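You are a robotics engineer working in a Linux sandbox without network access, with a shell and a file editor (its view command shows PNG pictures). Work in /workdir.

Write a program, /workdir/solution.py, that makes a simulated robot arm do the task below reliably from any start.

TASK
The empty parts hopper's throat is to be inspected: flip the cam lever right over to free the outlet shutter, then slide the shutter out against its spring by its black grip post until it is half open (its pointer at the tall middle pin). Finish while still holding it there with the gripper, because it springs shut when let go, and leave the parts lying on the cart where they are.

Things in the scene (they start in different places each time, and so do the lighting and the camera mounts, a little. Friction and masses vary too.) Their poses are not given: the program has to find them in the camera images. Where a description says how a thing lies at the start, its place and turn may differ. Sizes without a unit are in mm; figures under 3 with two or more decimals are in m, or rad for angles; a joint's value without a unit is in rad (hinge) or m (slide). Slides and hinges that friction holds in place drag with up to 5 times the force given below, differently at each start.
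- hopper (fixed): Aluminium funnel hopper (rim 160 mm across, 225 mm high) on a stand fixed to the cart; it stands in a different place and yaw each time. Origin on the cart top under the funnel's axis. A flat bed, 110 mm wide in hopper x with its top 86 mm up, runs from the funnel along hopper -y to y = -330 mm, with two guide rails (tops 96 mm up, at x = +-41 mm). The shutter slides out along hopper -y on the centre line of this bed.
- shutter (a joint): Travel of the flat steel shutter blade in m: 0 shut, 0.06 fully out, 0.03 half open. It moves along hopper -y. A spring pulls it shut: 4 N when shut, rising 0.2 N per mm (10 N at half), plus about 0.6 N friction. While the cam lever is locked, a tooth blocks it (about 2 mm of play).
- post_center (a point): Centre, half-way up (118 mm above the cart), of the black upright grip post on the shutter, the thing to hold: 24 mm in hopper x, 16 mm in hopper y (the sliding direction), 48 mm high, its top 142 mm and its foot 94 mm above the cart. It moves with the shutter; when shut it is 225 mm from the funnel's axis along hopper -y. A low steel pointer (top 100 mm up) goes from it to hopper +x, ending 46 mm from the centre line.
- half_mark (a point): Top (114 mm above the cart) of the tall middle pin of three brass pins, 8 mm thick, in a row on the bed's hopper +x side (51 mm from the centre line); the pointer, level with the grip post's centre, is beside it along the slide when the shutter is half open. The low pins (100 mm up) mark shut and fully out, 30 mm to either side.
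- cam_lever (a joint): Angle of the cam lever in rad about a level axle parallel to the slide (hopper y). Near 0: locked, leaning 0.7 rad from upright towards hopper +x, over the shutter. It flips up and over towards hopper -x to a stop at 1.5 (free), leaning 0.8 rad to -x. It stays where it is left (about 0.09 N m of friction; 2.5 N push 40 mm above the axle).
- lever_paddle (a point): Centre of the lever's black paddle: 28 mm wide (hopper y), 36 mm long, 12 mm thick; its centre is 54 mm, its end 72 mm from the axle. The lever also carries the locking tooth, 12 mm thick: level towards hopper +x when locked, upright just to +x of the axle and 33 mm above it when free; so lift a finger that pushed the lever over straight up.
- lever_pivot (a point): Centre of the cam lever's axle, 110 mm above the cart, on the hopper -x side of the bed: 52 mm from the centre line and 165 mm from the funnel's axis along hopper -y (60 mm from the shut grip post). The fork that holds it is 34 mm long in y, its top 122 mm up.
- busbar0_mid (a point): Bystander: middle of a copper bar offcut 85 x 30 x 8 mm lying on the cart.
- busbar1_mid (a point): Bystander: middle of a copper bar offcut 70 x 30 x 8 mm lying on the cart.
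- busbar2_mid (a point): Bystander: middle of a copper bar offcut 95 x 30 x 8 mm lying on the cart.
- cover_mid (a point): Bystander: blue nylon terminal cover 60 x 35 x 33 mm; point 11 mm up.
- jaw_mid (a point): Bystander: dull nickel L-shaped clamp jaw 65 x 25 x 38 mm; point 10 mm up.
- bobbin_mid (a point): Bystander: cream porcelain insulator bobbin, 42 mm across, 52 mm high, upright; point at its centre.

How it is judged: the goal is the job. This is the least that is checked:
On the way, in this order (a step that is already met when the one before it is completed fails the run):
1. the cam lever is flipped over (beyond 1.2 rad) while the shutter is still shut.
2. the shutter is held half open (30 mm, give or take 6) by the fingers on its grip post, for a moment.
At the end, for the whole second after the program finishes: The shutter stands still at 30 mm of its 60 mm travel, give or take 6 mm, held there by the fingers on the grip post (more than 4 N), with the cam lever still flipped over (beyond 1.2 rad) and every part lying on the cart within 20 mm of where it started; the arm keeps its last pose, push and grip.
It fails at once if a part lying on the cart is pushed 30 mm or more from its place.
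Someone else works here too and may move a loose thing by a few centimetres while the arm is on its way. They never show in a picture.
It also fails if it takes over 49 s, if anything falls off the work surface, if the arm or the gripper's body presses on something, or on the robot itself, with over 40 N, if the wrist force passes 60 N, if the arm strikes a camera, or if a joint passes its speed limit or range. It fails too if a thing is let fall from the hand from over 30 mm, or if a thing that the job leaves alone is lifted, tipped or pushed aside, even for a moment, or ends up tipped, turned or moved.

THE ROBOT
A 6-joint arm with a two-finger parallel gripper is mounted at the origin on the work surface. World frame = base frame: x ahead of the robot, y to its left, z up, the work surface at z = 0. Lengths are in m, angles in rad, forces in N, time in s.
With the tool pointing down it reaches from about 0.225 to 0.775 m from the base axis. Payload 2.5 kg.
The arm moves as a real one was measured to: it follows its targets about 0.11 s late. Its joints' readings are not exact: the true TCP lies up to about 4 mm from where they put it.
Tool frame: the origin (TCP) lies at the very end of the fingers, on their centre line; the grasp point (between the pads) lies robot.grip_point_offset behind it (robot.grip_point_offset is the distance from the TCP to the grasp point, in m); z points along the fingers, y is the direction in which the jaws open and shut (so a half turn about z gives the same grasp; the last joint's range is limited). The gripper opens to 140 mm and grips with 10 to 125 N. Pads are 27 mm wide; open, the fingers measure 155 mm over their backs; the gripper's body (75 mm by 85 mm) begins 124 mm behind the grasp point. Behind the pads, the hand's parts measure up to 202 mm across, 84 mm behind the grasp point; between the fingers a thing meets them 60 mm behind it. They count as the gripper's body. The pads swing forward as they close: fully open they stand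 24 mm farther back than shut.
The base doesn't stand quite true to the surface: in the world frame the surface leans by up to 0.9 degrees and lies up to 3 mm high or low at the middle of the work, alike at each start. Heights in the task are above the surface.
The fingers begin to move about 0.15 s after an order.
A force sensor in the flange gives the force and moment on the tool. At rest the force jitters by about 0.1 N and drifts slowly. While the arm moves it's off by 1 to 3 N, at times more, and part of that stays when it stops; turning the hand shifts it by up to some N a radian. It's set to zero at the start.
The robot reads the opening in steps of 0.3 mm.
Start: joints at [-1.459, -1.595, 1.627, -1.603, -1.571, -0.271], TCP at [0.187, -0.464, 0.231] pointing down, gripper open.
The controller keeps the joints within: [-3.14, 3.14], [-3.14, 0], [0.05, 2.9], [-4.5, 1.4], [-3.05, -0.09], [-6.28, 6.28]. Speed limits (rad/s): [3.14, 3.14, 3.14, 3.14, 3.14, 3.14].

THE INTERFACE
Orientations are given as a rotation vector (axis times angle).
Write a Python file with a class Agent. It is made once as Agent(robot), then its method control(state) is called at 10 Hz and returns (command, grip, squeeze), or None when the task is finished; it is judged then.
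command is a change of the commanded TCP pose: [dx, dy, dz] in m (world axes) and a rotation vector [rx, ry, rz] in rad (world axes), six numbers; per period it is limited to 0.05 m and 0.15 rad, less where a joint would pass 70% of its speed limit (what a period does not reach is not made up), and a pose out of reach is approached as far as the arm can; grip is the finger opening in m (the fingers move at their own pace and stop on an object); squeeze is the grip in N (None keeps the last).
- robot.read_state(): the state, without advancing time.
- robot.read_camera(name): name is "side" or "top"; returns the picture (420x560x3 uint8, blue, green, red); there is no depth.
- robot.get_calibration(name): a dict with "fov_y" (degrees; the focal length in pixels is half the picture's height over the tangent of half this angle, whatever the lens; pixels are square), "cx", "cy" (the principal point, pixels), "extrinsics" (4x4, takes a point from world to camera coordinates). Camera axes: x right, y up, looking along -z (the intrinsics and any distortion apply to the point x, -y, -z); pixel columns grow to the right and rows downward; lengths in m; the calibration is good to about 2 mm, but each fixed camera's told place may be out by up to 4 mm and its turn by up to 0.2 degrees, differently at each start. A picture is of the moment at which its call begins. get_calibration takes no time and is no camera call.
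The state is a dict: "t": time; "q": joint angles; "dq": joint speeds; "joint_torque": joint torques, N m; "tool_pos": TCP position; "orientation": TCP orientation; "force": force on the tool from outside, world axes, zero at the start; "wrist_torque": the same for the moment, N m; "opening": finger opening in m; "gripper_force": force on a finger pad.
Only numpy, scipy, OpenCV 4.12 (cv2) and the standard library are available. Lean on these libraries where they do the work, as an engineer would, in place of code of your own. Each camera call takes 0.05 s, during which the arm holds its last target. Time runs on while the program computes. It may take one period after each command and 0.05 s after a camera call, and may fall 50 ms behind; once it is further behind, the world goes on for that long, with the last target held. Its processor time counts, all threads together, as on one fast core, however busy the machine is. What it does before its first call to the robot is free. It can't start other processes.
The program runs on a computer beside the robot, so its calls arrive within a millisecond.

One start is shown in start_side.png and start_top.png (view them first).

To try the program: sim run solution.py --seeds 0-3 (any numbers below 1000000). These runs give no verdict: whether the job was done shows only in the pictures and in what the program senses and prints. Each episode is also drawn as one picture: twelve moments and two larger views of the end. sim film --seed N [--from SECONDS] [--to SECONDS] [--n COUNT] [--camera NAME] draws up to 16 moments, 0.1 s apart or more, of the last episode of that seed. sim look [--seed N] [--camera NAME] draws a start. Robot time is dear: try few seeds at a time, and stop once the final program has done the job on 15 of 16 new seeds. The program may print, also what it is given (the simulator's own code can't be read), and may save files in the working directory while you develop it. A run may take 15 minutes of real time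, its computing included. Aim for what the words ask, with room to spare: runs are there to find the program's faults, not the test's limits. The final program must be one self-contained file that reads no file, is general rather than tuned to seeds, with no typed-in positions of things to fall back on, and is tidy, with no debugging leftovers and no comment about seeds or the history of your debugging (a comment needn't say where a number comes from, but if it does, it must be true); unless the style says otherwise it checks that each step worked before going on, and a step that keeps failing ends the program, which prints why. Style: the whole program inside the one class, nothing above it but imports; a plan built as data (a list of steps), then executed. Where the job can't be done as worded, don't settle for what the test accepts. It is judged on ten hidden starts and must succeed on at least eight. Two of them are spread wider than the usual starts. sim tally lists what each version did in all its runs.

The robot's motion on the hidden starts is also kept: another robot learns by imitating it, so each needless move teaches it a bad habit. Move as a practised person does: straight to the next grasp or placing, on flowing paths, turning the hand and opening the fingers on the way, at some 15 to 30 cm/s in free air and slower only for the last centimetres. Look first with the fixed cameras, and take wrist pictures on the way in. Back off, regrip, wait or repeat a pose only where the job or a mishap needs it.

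View /workdir/start_side.png

View /workdir/start_top.png

```bash
cd /workdir; ls -la; sim --help; sim run --help; sim look --help; sim film --help; nproc; python3 -c "import cv2,scipy,numpy;print(cv2.__version__,scipy.__version__,numpy.__version__)"
```

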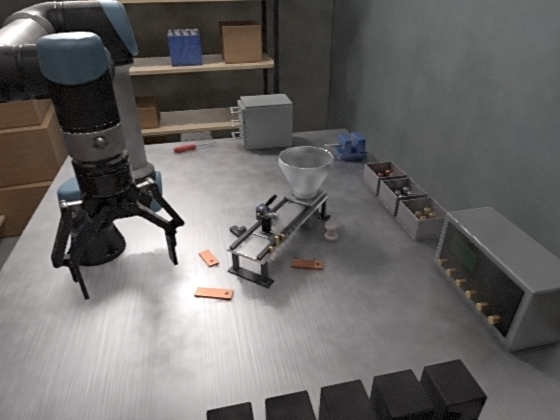

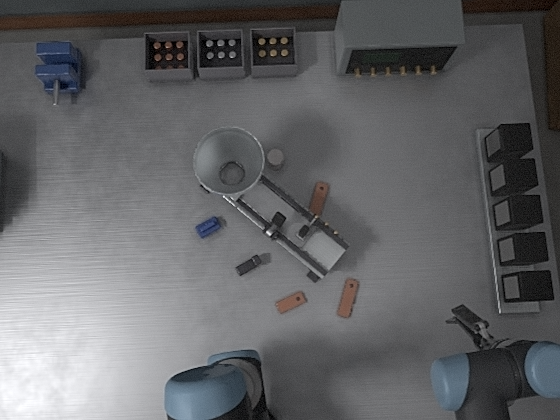

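```text
total 640
drwxr-xr-x  3 agent agent   4096 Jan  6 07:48 .
drwxr-xr-x 23 root  root    4096 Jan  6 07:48 ..
drwxr-xr-x  2 agent agent   4096 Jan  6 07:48 pics
-rw-r--r--  1 agent agent 309005 Jan  1  1970 start_side.png
-rw-r--r--  1 agent agent 327781 Jan  1  1970 start_top.png
usage: sim [-h] {run,look,film,tally} ...

positional arguments:
  {run,look,film,tally}

options:
  -h, --help            show this help message and exit
usage: sim run [-h] [--seeds SEEDS] [--film] program

positional arguments:
  program

options:
  -h, --help     show this help message and exit
  --seeds SEEDS
  --film
usage: sim look [-h] [--seed SEED] [--camera CAMERA]

options:
  -h, --help       show this help message and exit
  --seed SEED
  --camera CAMERA
usage: sim film [-h] [--seed SEED] [--from START] [--to STOP] [--n N]
                [--camera CAMERA]

options:
  -h, --help       show this help message and exit
  --seed SEED
  --from START
  --to STOP
  --n N
  --camera CAMERA
4
4.12.0 1.16.1 2.3.5
```

```bash
cd /workdir; mkdir -p dev data; cat > dev/cap.py <<'E'
import numpy as np, cv2, pickle, os, time
class Agent:
    def __init__(s, robot): s.r=robot
    def control(s, st):
        r=s.r
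        d={n:(r.read_camera(n), r.get_calibration(n)) for n in ("side","top")}
        d['state']=st
        k=len(os.listdir('/workdir/data'))
        pickle.dump(d,open('/workdir/data/c%03d_%d.pkl'%(k,os.getpid()),'wb'))
        print(k,os.getpid(),st,r.grip_point_offset,d['side'][1],d['top'][1],[a for a in dir(r) if a[0]!='_'])
        return None
E
sim run dev/cap.py --seeds 0-0; ls data pics; sim look --seed 1; ls pics
```

```text
seed 0: ran (1.4 s)
  peaks (forces smoothed over 0.04 s; joint_speed as a share of its limit): {'wrist_N': 0.03, 'joint_speed': 0.0}
  printed:
    0 867 {'t': 0.0, 'q': array([-1.459308, -1.5945  ,  1.6272  , -1.6035  , -1.5708  , -0.271308]), 'dq': array([ 8.15580201e-04, -3.92743737e-04, -4.57718849e-04, -1.08205729e-04,
           -5.19806746e-04,  7.15081513e-05]), 'joint_torque': array([-1.90565399e-01, -2.26385075e+01, -2.37064077e+01, -2.64458510e+00,
           -2.81078327e-02,  2.57854262e-03]), 'tool_pos': array([ 0.18676163, -0.46381952,  0.23119886]), 'orientation': array([ 2.60346054e+00, -1.75828470e+00, -6.51354290e-07]), 'force': array([0., 0., 0.]), 'wrist_torque': array([-4.73592192e-05, -6.66359344e-04,  4.03087697e-04]), 'gripper_force': 0.0, 'opening': 0.140007} 0.0188 {'fov_y': 55.83435858358211, 'cx': 279.1257830659154, 'cy': 206.4917794504419, 'extrinsics': array([[ 0.98085546, -0.19317395,  0.0246251 , -0.53394014],
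           [ 0.07654857,  0.49873976,  0.86336491, -0.10647617],
           [-0.17906112, -0.84495117,  0.50397881, -1.16070674],
           [ 0.        ,  0.        ,  0.        ,  1.        ]])} {'fov_y': 40.939917437228715, 'cx': 271.9327671189821, 'cy': 205.22761957247985, 'extrinsics': array([[-0.00592925, -0.99996111,  0.00652862, -0.06607954],
           [ 0.97989823, -0.00450812,  0.19944708, -0.53697949],
           [-0.19940989,  0.00757996,  0.97988685, -1.34683716],
           [ 0.        ,  0.        ,  0.        ,  1.        ]])} ['IKError', 'get_calibration', 'grip_point_offset', 'read_camera', 'read_state']
1 run
data:
c000_867.pkl

pics:
picture: /workdir/pics/look_1.png
look_1.png
```

View /workdir/pics/look_1.png

```bash
cd /workdir; sim run dev/cap.py --seeds 1-15 | grep -c ran; ls data pics; sim tally; python3 -c "
import pickle,glob,cv2,numpy as np
fs=sorted(glob.glob('data/*.pkl'))
D=[pickle.load(open(f,'rb')) for f in fs]
for n in ('top','side'):
    ims=[d[n][0][60:360,100:460] for d in D]
    cv2.imwrite('dev/all_%s.png'%n,np.vstack([np.hstack(ims[i:i+4]) for i in range(0,16,4)]))
for d in D:
  print([ (round(d[n][1]['fov_y'],2),round(d[n][1]['cx'],1),list(d[n][1]),np.linalg.inv(d[n][1]['extrinsics'])[:3,3].round(3)) for n in ('top','side')])
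"
```

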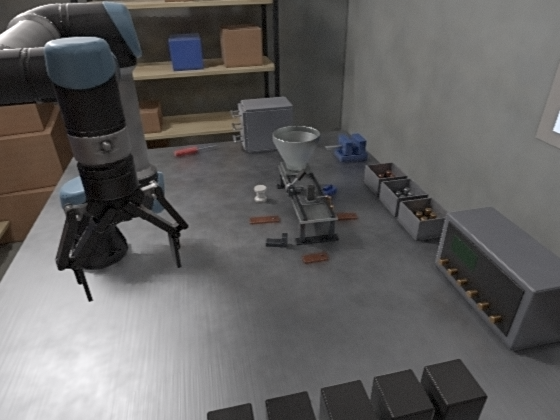

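```text
15
data:
c000_867.pkl
c001_1032.pkl
c002_1034.pkl
c003_1036.pkl
c004_1033.pkl
c005_1260.pkl
c006_1352.pkl
c007_1354.pkl
c008_1358.pkl
c009_1567.pkl
c010_1715.pkl
c011_1712.pkl
c012_1718.pkl
c013_1896.pkl
c014_2075.pkl
c015_2072.pkl

pics:
look_1.png
version 1, dev/cap.py: 16 runs, on seeds 0-15; peak wrist force 0 N, highest fall 0 mm, largest shift of a thing to be left alone 0 mm
The program as it stands hasn't run.
[(40.94, 271.9, ['fov_y', 'cx', 'cy', 'extrinsics'], array([ 0.257, -0.058,  1.427])), (55.83, 279.1, ['fov_y', 'cx', 'cy', 'extrinsics'], array([ 0.324, -1.031,  0.69 ]))]
[(40.94, 271.9, ['fov_y', 'cx', 'cy', 'extrinsics'], array([ 0.242, -0.048,  1.45 ])), (55.83, 279.1, ['fov_y', 'cx', 'cy', 'extrinsics'], array([ 0.323, -1.016,  0.704]))]
[(40.94, 271.9, ['fov_y', 'cx', 'cy', 'extrinsics'], array([ 0.265, -0.047,  1.454])), (55.83, 279.1, ['fov_y', 'cx', 'cy', 'extrinsics'], array([ 0.304, -1.009,  0.689]))]
[(40.94, 271.9, ['fov_y', 'cx', 'cy', 'extrinsics'], array([ 0.251, -0.03 ,  1.453])), (55.83, 279.1, ['fov_y', 'cx', 'cy', 'extrinsics'], array([ 0.319, -1.013,  0.725]))]
[(40.94, 271.9, ['fov_y', 'cx', 'cy', 'extrinsics'], array([ 0.242, -0.061,  1.454])), (55.83, 279.1, ['fov_y', 'cx', 'cy', 'extrinsics'], array([ 0.339, -1.043,  0.719]))]
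[(40.94, 271.9, ['fov_y', 'cx', 'cy', 'extrinsics'], array([ 0.251, -0.036,  1.441])), (55.83, 279.1, ['fov_y', 'cx', 'cy', 'extrinsics'], array([ 0.307, -1.019,  0.708]))]
[(40.94, 271.9, ['fov_y', 'cx', 'cy', 'extrinsics'], array([ 0.279, -0.062,  1.443])), (55.83, 279.1, ['fov_y', 'cx', 'cy', 'extrinsics'], array([ 0.325, -1.032,  0.702]))]
[(40.94, 271.9, ['fov_y', 'cx', 'cy', 'extrinsics'], array([ 0.239, -0.057,  1.433])), (55.83, 279.1, ['fov_y', 'cx', 'cy', 'extrinsics'], array([ 0.306, -1.036,  0.709]))]
[(40.94, 271.9, ['fov_y', 'cx', 'cy', 'extrinsics'], array([ 0.273, -0.038,  1.444])), (55.83, 279.1, ['fov_y', 'cx', 'cy', 'extrinsics'], array([ 0.339, -1.028,  0.727]))]
[(40.94, 271.9, ['fov_y', 'cx', 'cy', 'extrinsics'], array([ 0.25 , -0.049,  1.453])), (55.83, 279.1, ['fov_y', 'cx', 'cy', 'extrinsics'], array([ 0.337, -1.015,  0.713]))]
[(40.94, 271.9, ['fov_y', 'cx', 'cy', 'extrinsics'], array([ 0.249, -0.056,  1.46 ])), (55.83, 279.1, ['fov_y', 'cx', 'cy', 'extrinsics'], array([ 0.329, -1.032,  0.731]))]
[(40.94, 271.9, ['fov_y', 'cx', 'cy', 'extrinsics'], array([ 0.277, -0.056,  1.46 ])), (55.83, 279.1, ['fov_y', 'cx', 'cy', 'extrinsics'], array([ 0.341, -1.013,  0.728]))]
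[(40.94, 271.9, ['fov_y', 'cx', 'cy', 'extrinsics'], array([ 0.262, -0.041,  1.443])), (55.83, 279.1, ['fov_y', 'cx', 'cy', 'extrinsics'], array([ 0.307, -1.013,  0.721]))]
[(40.94, 271.9, ['fov_y', 'cx', 'cy', 'extrinsics'], array([ 0.275, -0.051,  1.455])), (55.83, 279.1, ['fov_y', 'cx', 'cy', 'extrinsics'], array([ 0.31 , -1.024,  0.718]))]
[(40.94, 271.9, ['fov_y', 'cx', 'cy', 'extrinsics'], array([ 0.247, -0.043,  1.453])), (55.83, 279.1, ['fov_y', 'cx', 'cy', 'extrinsics'], array([ 0.319, -1.02 ,  0.72 ]))]
[(40.94, 271.9, ['fov_y', 'cx', 'cy', 'extrinsics'], array([ 0.272, -0.05 ,  1.447])), (55.83, 279.1, ['fov_y', 'cx', 'cy', 'extrinsics'], array([ 0.315, -1.034,  0.708]))]
```

View /workdir/dev/all_top.png

View /workdir/dev/all_side.png

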